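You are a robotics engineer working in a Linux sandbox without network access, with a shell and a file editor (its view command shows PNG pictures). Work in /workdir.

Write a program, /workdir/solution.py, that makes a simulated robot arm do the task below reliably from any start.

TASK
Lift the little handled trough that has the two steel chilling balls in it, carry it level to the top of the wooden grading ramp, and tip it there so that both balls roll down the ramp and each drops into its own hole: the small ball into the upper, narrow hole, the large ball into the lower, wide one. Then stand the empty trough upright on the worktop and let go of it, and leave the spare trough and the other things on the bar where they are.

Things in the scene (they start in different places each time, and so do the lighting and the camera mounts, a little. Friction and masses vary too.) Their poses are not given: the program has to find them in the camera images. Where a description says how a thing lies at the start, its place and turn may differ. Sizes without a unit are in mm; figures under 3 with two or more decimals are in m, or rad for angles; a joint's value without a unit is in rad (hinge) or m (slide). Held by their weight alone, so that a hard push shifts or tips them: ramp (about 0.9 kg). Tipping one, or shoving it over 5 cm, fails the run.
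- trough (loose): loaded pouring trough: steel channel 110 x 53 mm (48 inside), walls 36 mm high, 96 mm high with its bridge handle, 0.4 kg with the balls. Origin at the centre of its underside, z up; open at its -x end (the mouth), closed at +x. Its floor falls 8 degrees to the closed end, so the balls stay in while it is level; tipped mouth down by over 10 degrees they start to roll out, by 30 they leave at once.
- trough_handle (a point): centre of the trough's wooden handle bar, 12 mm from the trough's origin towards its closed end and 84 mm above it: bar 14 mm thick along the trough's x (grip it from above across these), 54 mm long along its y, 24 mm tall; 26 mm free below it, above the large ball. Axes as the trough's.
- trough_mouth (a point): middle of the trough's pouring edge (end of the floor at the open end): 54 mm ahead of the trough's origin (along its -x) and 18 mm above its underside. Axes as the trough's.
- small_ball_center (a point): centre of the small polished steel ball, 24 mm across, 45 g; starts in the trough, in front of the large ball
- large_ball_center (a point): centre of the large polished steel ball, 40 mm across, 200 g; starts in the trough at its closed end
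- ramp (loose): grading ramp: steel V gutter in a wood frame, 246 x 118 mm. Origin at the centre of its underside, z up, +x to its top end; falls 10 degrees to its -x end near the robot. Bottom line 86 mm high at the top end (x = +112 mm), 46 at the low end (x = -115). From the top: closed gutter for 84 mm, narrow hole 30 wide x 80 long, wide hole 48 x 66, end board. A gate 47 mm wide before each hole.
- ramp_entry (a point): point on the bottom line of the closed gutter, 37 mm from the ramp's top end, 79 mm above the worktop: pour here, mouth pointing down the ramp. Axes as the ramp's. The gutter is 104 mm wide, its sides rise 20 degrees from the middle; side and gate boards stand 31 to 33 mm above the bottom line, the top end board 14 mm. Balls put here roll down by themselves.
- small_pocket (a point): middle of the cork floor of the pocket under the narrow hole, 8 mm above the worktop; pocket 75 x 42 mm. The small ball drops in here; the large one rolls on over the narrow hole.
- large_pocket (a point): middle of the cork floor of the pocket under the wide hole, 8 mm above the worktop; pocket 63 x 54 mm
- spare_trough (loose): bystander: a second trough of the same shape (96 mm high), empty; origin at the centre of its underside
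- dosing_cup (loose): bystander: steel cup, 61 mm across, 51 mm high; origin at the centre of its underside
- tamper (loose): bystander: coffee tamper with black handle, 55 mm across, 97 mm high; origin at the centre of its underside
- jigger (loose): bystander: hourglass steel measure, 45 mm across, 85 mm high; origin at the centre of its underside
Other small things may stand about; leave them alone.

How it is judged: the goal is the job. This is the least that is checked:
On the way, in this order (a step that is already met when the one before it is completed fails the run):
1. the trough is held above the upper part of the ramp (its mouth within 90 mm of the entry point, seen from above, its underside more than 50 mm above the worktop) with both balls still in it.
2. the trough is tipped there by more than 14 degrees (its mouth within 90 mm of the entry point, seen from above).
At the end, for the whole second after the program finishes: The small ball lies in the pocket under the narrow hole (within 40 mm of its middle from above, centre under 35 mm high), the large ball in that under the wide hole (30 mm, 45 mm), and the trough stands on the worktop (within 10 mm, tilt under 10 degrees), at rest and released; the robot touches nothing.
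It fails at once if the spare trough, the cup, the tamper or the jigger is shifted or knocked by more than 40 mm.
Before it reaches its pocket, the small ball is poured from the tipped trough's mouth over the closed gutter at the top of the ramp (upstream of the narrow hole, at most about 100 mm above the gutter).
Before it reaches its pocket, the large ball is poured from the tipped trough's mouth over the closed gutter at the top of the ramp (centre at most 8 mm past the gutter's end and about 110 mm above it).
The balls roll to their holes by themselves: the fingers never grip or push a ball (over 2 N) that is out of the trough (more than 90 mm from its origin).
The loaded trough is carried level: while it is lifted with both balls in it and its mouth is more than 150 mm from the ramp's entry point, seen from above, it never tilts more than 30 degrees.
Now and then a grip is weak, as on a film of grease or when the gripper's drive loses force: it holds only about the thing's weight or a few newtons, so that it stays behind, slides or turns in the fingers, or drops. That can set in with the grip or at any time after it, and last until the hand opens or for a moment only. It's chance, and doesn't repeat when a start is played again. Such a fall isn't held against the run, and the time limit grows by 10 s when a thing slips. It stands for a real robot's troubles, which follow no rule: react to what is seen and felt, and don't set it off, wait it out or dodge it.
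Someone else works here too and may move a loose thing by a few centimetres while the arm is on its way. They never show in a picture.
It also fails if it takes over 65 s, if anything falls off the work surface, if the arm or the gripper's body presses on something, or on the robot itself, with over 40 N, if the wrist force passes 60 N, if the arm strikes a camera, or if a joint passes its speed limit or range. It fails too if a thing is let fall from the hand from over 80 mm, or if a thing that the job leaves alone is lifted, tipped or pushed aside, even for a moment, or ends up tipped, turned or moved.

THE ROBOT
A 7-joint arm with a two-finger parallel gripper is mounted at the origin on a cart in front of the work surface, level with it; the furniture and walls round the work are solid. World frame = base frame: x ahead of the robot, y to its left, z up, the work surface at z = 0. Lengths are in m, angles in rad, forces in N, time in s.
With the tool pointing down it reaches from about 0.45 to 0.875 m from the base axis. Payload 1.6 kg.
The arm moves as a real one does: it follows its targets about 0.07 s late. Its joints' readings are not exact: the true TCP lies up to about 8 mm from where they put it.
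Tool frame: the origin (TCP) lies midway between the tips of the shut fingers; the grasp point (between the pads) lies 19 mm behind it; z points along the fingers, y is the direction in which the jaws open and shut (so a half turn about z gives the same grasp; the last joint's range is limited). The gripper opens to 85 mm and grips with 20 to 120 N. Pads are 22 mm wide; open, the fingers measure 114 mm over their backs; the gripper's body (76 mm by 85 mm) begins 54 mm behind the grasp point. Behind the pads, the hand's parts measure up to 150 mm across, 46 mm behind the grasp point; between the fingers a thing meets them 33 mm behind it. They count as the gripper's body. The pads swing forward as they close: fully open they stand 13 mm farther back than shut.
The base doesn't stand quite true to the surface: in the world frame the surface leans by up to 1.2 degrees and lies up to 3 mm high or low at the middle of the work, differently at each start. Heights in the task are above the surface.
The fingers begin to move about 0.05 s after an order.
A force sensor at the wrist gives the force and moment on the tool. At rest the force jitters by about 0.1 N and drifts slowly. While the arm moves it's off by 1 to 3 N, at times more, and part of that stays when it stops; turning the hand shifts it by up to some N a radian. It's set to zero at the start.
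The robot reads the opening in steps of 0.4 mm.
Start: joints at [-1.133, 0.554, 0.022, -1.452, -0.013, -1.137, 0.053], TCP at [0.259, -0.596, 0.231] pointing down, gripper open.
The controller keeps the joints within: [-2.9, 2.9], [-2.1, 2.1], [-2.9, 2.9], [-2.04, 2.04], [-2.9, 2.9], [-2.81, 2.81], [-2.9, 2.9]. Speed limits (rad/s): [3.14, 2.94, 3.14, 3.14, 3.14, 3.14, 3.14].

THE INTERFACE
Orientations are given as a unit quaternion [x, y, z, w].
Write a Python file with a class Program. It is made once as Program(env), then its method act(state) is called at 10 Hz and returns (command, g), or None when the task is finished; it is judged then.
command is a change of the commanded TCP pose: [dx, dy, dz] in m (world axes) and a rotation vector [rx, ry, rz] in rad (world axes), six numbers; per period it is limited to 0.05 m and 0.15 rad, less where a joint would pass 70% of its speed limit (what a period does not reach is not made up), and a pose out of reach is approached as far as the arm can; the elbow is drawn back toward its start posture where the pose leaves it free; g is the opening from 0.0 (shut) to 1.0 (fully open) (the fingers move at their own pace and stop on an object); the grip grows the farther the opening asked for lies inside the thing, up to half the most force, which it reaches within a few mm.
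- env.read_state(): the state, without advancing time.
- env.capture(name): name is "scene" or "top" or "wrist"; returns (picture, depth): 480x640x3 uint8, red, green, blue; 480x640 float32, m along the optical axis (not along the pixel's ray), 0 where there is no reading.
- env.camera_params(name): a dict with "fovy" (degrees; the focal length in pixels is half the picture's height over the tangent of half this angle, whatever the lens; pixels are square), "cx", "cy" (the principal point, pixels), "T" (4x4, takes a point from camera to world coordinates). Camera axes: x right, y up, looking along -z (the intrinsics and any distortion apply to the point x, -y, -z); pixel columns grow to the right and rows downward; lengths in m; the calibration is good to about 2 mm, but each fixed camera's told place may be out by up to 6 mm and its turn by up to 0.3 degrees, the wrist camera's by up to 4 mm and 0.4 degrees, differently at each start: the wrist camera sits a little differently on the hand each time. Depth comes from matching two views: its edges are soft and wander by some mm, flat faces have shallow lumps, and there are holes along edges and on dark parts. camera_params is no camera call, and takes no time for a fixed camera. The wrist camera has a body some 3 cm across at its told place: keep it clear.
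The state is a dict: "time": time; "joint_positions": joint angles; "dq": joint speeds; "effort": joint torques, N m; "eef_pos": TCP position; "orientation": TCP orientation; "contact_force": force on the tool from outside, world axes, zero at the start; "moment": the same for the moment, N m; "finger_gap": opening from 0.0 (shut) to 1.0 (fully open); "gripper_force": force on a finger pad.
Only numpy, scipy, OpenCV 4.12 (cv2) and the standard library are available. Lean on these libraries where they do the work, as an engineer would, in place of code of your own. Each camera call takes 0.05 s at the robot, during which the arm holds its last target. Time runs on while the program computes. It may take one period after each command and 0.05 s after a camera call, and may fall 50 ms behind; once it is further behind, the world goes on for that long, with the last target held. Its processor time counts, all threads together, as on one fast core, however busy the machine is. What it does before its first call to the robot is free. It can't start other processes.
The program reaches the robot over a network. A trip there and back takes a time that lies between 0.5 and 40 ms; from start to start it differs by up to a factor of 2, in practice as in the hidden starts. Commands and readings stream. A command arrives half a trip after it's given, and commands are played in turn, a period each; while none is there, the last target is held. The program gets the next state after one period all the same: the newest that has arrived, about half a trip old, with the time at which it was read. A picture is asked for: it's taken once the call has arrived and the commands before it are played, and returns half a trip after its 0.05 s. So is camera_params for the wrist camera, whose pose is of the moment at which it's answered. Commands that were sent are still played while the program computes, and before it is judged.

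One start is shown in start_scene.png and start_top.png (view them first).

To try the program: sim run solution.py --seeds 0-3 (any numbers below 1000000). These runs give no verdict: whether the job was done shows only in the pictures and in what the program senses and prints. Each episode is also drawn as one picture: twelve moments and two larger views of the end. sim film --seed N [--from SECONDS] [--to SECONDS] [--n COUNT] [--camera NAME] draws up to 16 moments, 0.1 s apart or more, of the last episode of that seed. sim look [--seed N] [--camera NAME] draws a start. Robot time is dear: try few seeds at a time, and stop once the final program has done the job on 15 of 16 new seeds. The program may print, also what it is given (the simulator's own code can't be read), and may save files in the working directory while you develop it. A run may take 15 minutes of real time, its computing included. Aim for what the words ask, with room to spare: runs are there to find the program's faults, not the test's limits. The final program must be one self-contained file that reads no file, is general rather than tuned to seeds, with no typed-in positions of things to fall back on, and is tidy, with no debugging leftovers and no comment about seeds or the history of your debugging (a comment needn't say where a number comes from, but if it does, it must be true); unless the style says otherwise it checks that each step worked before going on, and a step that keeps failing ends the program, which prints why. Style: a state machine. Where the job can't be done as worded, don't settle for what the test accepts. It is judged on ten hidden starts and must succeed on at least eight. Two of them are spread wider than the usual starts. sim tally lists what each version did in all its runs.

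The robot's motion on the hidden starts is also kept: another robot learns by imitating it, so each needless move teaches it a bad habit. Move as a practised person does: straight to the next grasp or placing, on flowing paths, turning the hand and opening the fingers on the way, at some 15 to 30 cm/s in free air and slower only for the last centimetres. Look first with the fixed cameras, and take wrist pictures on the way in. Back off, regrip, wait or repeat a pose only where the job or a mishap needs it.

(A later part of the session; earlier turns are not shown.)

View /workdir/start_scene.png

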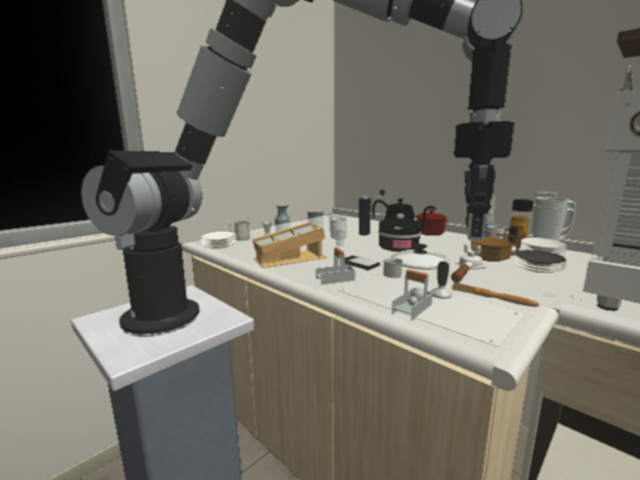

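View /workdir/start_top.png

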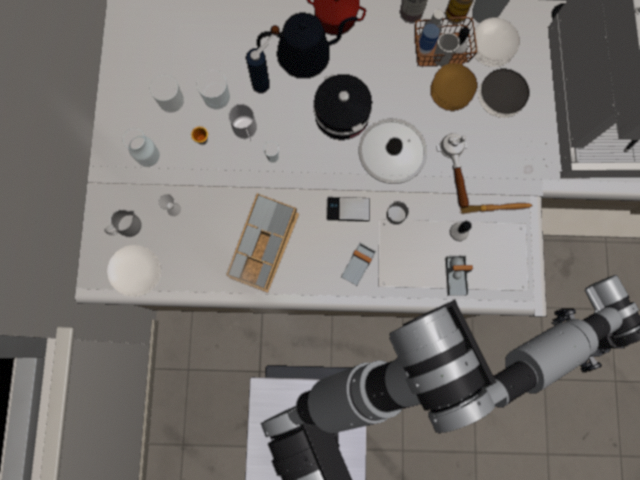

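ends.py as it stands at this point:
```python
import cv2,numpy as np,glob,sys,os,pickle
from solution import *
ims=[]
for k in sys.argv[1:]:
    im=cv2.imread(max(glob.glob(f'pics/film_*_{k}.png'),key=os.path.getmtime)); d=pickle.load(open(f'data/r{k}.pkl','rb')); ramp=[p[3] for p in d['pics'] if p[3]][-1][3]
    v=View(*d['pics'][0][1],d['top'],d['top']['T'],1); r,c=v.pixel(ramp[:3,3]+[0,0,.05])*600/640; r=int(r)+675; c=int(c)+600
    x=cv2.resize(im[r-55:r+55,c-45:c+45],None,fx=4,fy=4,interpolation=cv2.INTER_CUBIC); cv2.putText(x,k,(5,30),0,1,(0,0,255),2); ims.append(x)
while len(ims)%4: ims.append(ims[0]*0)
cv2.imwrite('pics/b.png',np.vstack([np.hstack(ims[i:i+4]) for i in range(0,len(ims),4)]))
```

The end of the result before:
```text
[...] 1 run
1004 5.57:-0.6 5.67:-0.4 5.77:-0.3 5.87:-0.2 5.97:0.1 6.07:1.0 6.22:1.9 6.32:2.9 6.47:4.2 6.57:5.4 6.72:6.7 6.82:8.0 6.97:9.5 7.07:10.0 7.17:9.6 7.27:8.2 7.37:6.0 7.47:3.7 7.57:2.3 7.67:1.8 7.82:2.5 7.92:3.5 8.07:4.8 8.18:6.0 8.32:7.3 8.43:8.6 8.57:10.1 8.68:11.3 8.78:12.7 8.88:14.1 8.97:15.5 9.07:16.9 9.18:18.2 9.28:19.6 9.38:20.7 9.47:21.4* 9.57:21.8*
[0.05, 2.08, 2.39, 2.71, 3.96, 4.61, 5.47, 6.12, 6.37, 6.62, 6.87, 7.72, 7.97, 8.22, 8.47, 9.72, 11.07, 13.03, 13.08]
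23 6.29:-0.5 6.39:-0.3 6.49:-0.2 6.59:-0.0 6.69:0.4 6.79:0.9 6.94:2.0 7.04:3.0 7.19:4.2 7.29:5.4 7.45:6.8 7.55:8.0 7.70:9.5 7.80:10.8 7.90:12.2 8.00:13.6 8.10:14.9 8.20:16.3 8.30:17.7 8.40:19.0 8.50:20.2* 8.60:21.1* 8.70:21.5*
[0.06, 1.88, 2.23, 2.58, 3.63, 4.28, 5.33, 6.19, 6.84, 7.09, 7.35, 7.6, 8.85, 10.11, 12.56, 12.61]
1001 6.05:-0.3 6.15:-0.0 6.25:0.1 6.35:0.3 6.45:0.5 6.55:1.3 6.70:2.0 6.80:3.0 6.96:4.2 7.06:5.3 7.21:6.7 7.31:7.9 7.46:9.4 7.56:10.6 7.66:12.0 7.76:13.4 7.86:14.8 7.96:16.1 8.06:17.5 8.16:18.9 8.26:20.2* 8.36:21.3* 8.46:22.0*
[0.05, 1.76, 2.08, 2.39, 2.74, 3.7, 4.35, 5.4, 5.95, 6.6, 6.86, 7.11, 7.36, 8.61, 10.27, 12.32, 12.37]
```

```bash
cd /workdir; awk 'length>100' solution.py; md5sum solution.py; for r in 2000-2007 2008-2015; do sim run solution.py --seeds $r | tee -a final.txt | grep -v -e printed: -e drawn | sed "s/(forces smoothed.*limit)//"; done; python3 - <<'E'
import cv2,numpy as np,glob,os
ims=[]
for k in range(2000,2016):
    im=cv2.imread(max(glob.glob(f'pics/film_*_{k}.png'),key=os.path.getmtime)); x=cv2.resize(im[845:985,715:965],None,fx=3,fy=3,interpolation=cv2.INTER_CUBIC); cv2.putText(x,str(k),(5,30),0,1,(0,0,255),2)
    ims.append(np.hstack([x,cv2.resize(im[775:1075,200:480],(196,420//2)).repeat(1,0).tolist() and np.vstack([cv2.resize(im[775:1075,200:480],(196,210)),np.zeros((210,196,3),'u1')])]))
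for n,o in (('a',0),('b',8)): cv2.imwrite(f'pics/{n}.png',np.vstack([np.hstack(ims[o+i:o+i+2]) for i in range(0,8,2)]))
E
```

View /workdir/pics/a.png

View /workdir/pics/b.png

```text
dabd6f46d8606b05dfbbbd83594f6a95  solution.py
seed 2000: ran (13.85 s, 0.12 s of it while the program computed)
  peaks : {'wrist_N': 6.76, 'joint_speed': 0.28}; upsets: ['ramp was moved 18 mm at 5.7 s']
    Poured; the trough stands empty. From above, a ball shows in the narrow hole and a ball shows in the wide one.
seed 2001: ran (13.74 s, 0.21 s of it while the program computed)
  peaks : {'wrist_N': 5.56, 'joint_speed': 0.3}
    Poured; the trough stands empty. From above, a ball shows in the narrow hole and a ball shows in the wide one.
seed 2002: ran (13.03 s, 0.29 s of it while the program computed)
  peaks : {'wrist_N': 4.8, 'joint_speed': 0.27}
    Poured; the trough stands empty. From above, a ball shows in the narrow hole and a ball shows in the wide one.
seed 2003: ran (13.94 s, 0.15 s of it while the program computed)
  peaks : {'wrist_N': 5.37, 'joint_speed': 0.31}
    Poured; the trough stands empty. From above, a ball shows in the narrow hole and a ball shows in the wide one.
seed 2004: ran (14.35 s, 0.12 s of it while the program computed)
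  peaks : {'wrist_N': 5.93, 'joint_speed': 0.31}; upsets: ['ramp was moved 35 mm at 6.0 s']
    Poured; the trough stands empty. From above, a ball shows in the narrow hole and a ball shows in the wide one.
seed 2005: ran (14.24 s, 0.15 s of it while the program computed)
  peaks : {'wrist_N': 6.23, 'joint_speed': 0.31}
    Poured; the trough stands empty. From above, a ball shows in the narrow hole and a ball shows in the wide one.
seed 2006: ran (13.22 s, 0.1 s of it while the program computed)
  peaks : {'wrist_N': 5.78, 'joint_speed': 0.26}; upsets: ['ramp was moved 24 mm at 2.4 s']
    Poured; the trough stands empty. From above, a ball shows in the narrow hole and a ball shows in the wide one.
seed 2007: ran (13.27 s, 0.14 s of it while the program computed)
  peaks : {'wrist_N': 12.7, 'joint_speed': 0.36}; upsets: ['ramp was moved 34 mm at 5.2 s']
    Poured; the trough stands empty. From above, a ball shows in the narrow hole and a ball shows in the wide one.
8 run
seed 2008: ran (13.67 s, 0.39 s of it while the program computed)
  peaks : {'wrist_N': 5.55, 'joint_speed': 0.27}
    Poured; the trough stands empty. From above, a ball shows in the narrow hole and a ball shows in the wide one.
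seed 2009: ran (13.88 s, 0.1 s of it while the program computed)
  peaks : {'wrist_N': 4.91, 'joint_speed': 0.28}; upsets: ['ramp was moved 31 mm at 6.3 s']
    6.6 s: the ramp has been moved
    Poured; the trough stands empty. From above, a ball shows in the narrow hole and a ball shows in the wide one.
seed 2010: ran (13.5 s, 0.17 s of it while the program computed)
  peaks : {'wrist_N': 5.85, 'joint_speed': 0.27}
    Poured; the trough stands empty. From above, a ball shows in the narrow hole and a ball shows in the wide one.
seed 2011: ran (14.29 s, 0.22 s of it while the program computed)
  peaks : {'wrist_N': 6.74, 'joint_speed': 0.26}
    Poured; the trough stands empty. From above, a ball shows in the narrow hole and a ball shows in the wide one.
seed 2012: ran (14.05 s, 0.16 s of it while the program computed)
  peaks : {'wrist_N': 6.19, 'joint_speed': 0.29}
    Poured; the trough stands empty. From above, a ball shows in the narrow hole and a ball shows in the wide one.
seed 2013: ran (14.4 s, 0.11 s of it while the program computed)
  peaks : {'wrist_N': 7.78, 'joint_speed': 0.32}; upsets: ['ramp was moved 24 mm at 6.2 s']
    Poured; the trough stands empty. From above, a ball shows in the narrow hole and a ball shows in the wide one.
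seed 2014: ran (14.69 s, 0.15 s of it while the program computed)
  peaks : {'wrist_N': 6.05, 'joint_speed': 0.26}; upsets: ['ramp was moved 28 mm at 6.8 s']
    7.0 s: the ramp has been moved
    Poured; the trough stands empty. From above, a ball shows in the narrow hole and no ball can be made out in the wide one.
seed 2015: ran (18.76 s, 0.22 s of it while the program computed)
  peaks : {'wrist_N': 5.89, 'joint_speed': 0.3}; upsets: ['ramp was moved 31 mm at 7.8 s']
    8.2 s: the ramp has been moved
    Poured; the trough stands empty. From above, a ball shows in the narrow hole and a ball shows in the wide one.
8 run
```

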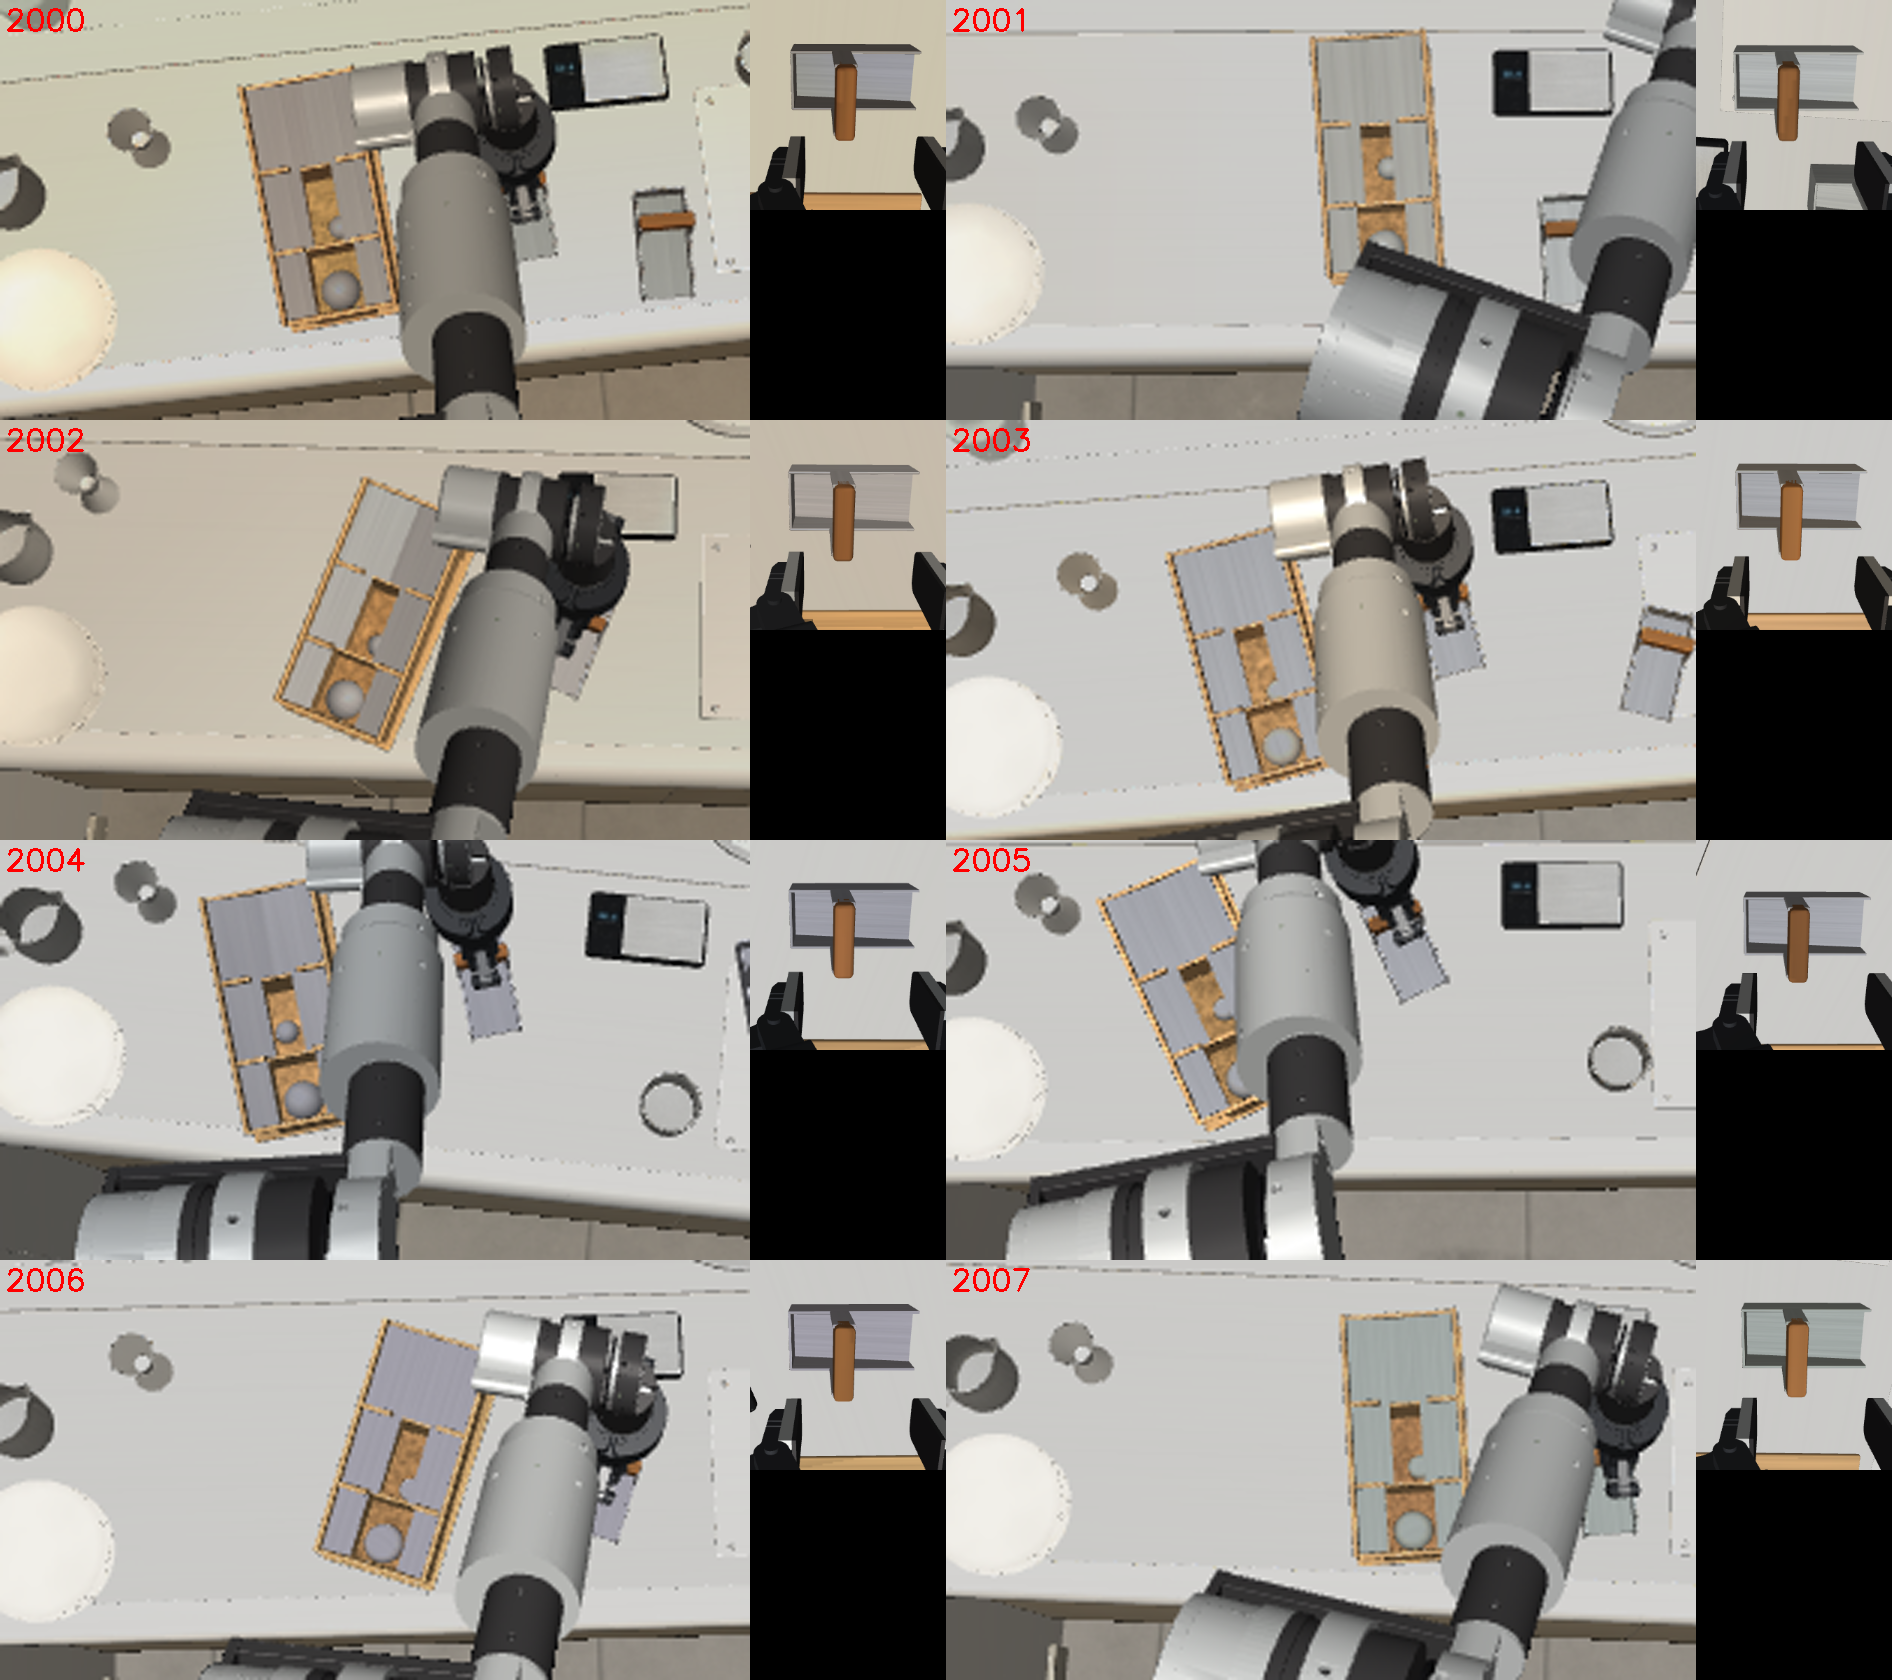

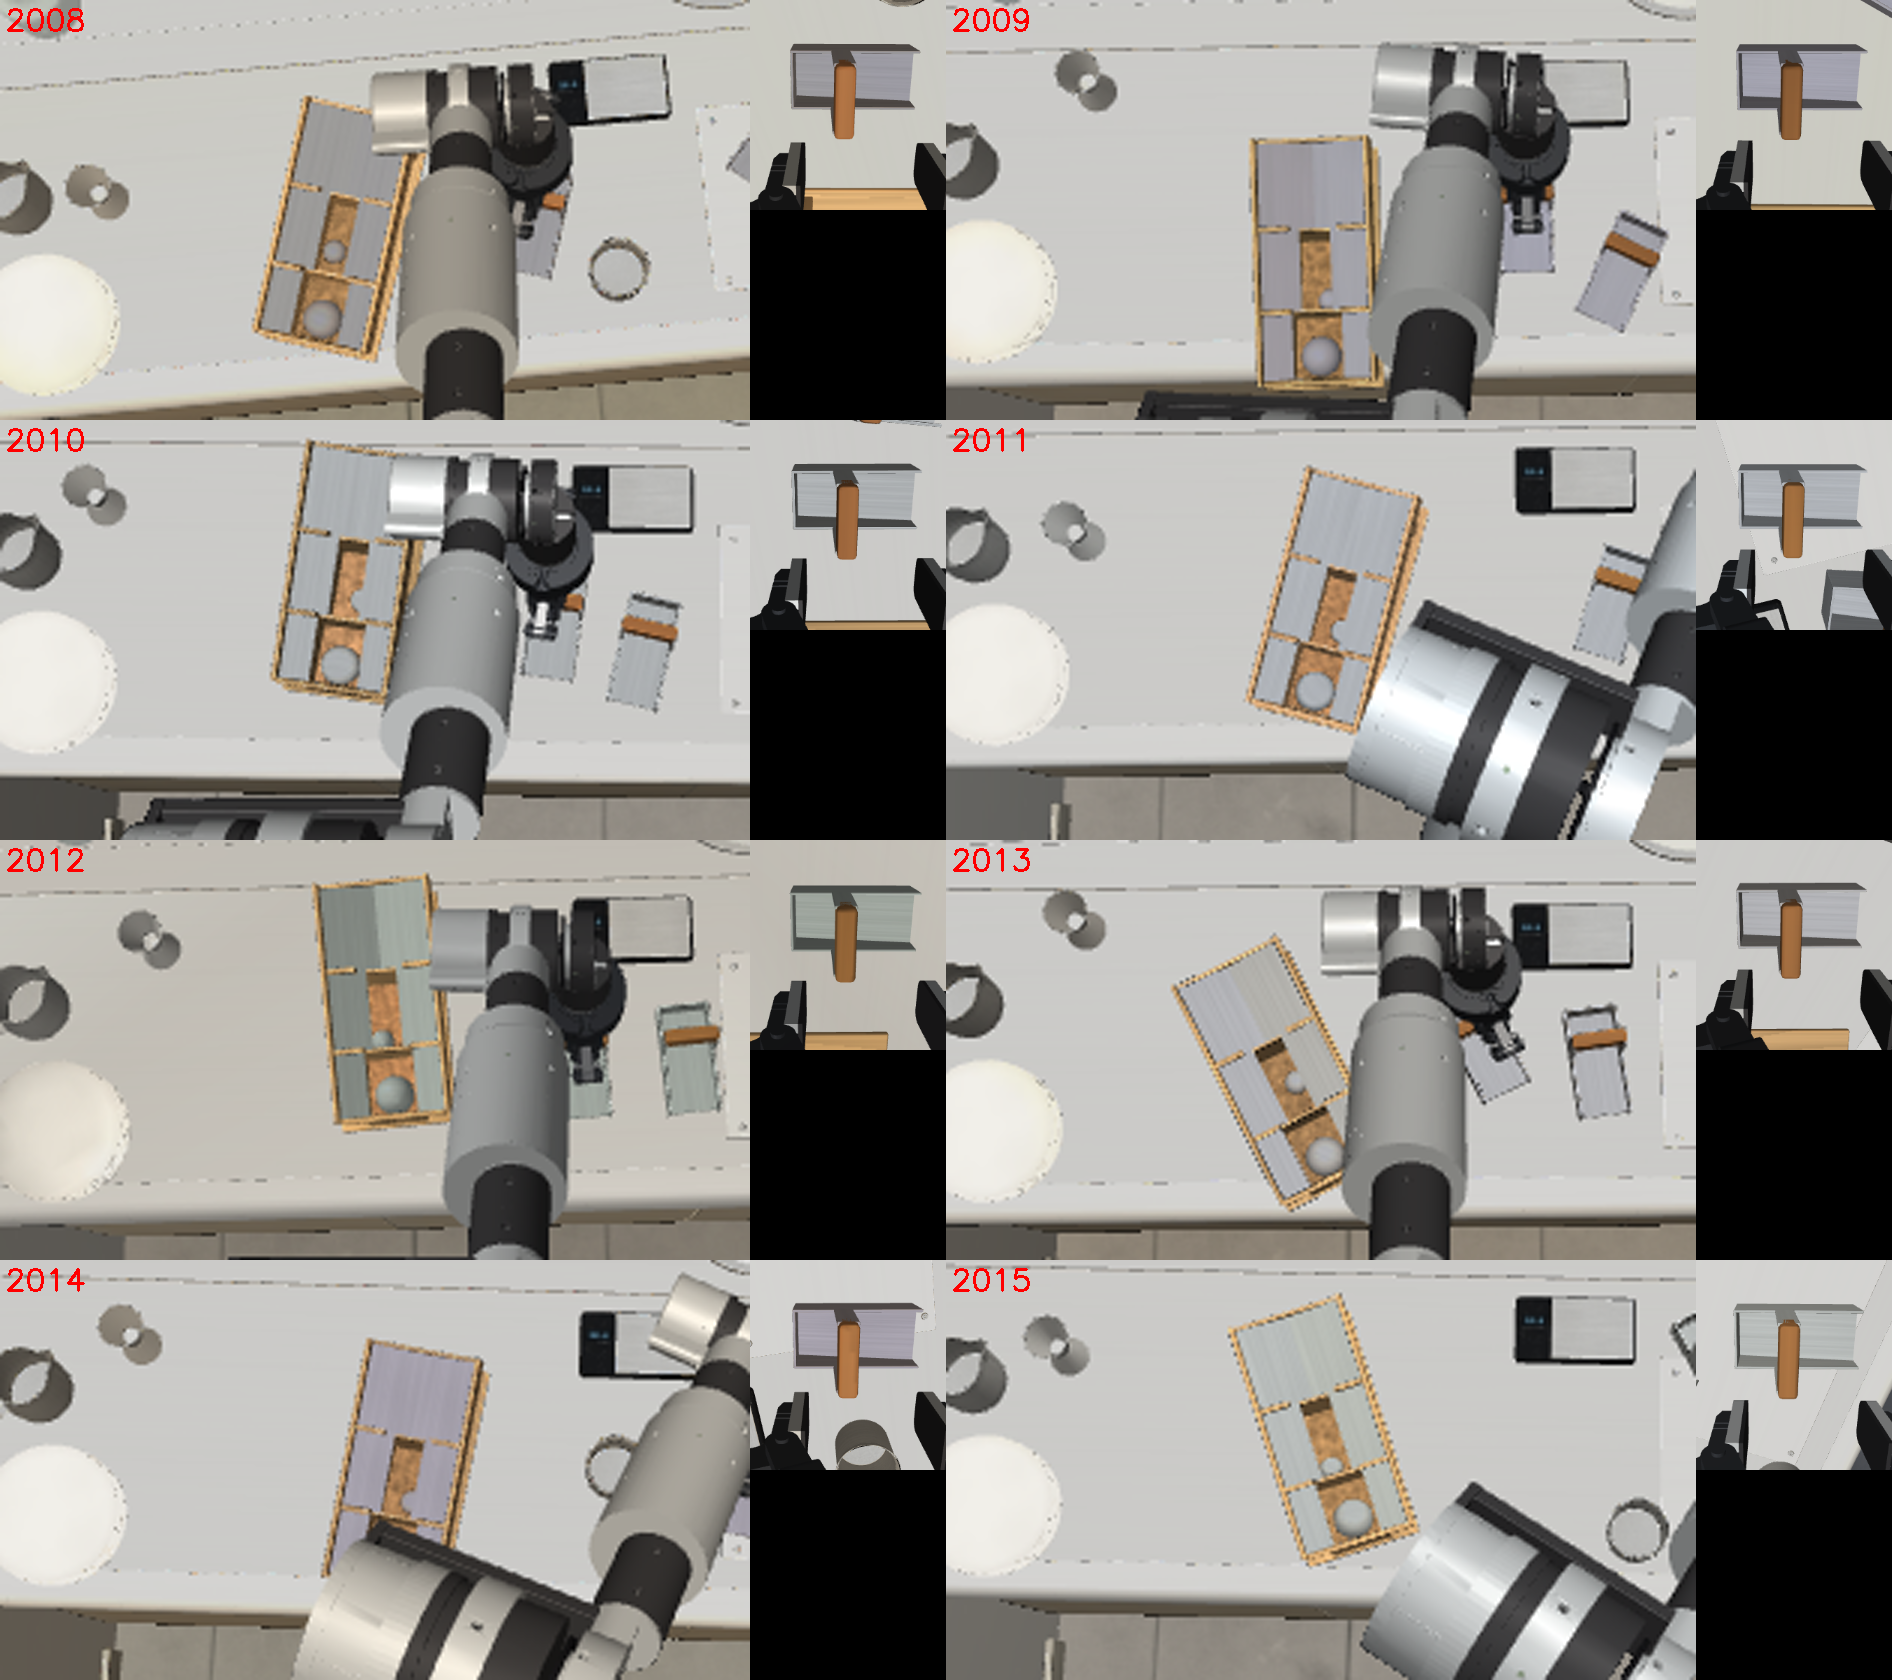

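```bash
cd /workdir; sim film --seed 2014 --from 11.0 --to 12.5 --n 6 --camera top; cp $(ls -t pics/part_* | head -1) pics/c.png; python3 -c "
import cv2
im=cv2.imread('pics/c.png'); print(im.shape); cv2.imwrite('pics/c.png',cv2.resize(im,None,fx=1.7,fy=1.7,interpolation=cv2.INTER_CUBIC))"; sim film --seed 2015 --from 0 --to 17.5 --n 16 --camera top; cp $(ls -t pics/part_* | head -1) pics/a.png; sim tally; md5sum solution.py; grep -n -i -e seed -e debug -e "open(" solution.py
```

View /workdir/pics/c.png

View /workdir/pics/a.png

```text
picture: /workdir/pics/part_7_2014.png
(600, 1200, 3)
picture: /workdir/pics/part_8_2015.png
versions 1-10: 55 runs
version 11, try.py: 1 runs, on seeds 7; peak wrist force 6 N, highest fall 72 mm, largest shift of a thing to be left alone 0 mm
version 12, try.py: 1 runs, on seeds 8; peak wrist force 5 N, highest fall 80 mm, largest shift of a thing to be left alone 0 mm
version 13, try.py: 1 runs, on seeds 1; peak wrist force 6 N, highest fall 79 mm, largest shift of a thing to be left alone 0 mm
version 14, try.py: 1 runs, on seeds 4; peak wrist force 7 N, highest fall 27 mm, largest shift of a thing to be left alone 0 mm
version 15, try.py: 1 runs, on seeds 3; peak wrist force 5 N, highest fall 39 mm, largest shift of a thing to be left alone 0 mm
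version 16, try.py: 1 runs, on seeds 8; peak wrist force 6 N, highest fall 41 mm, largest shift of a thing to be left alone 0 mm
version 17, try.py: 1 runs, on seeds 12; peak wrist force 2 N, highest fall 0 mm, largest shift of a thing to be left alone 0 mm
version 18, try.py: 1 runs, on seeds 15; peak wrist force 5 N, highest fall 46 mm, largest shift of a thing to be left alone 0 mm
version 19, try.py: 1 runs, on seeds 12; peak wrist force 11 N, highest fall 43 mm, largest shift of a thing to be left alone 0 mm
version 20, solution.py: 8 runs, on seeds 1000-1007; peak wrist force 8 N, highest fall 83 mm, largest shift of a thing to be left alone 0 mm
version 21, try.py: 3 runs, on seeds 23,1001,1004; peak wrist force 8 N, highest fall 52 mm, largest shift of a thing to be left alone 0 mm
version 22, solution.py as it stands: 16 runs, on seeds 2000-2015; peak wrist force 13 N, highest fall 70 mm, largest shift of a thing to be left alone 0 mm
dabd6f46d8606b05dfbbbd83594f6a95  solution.py
```

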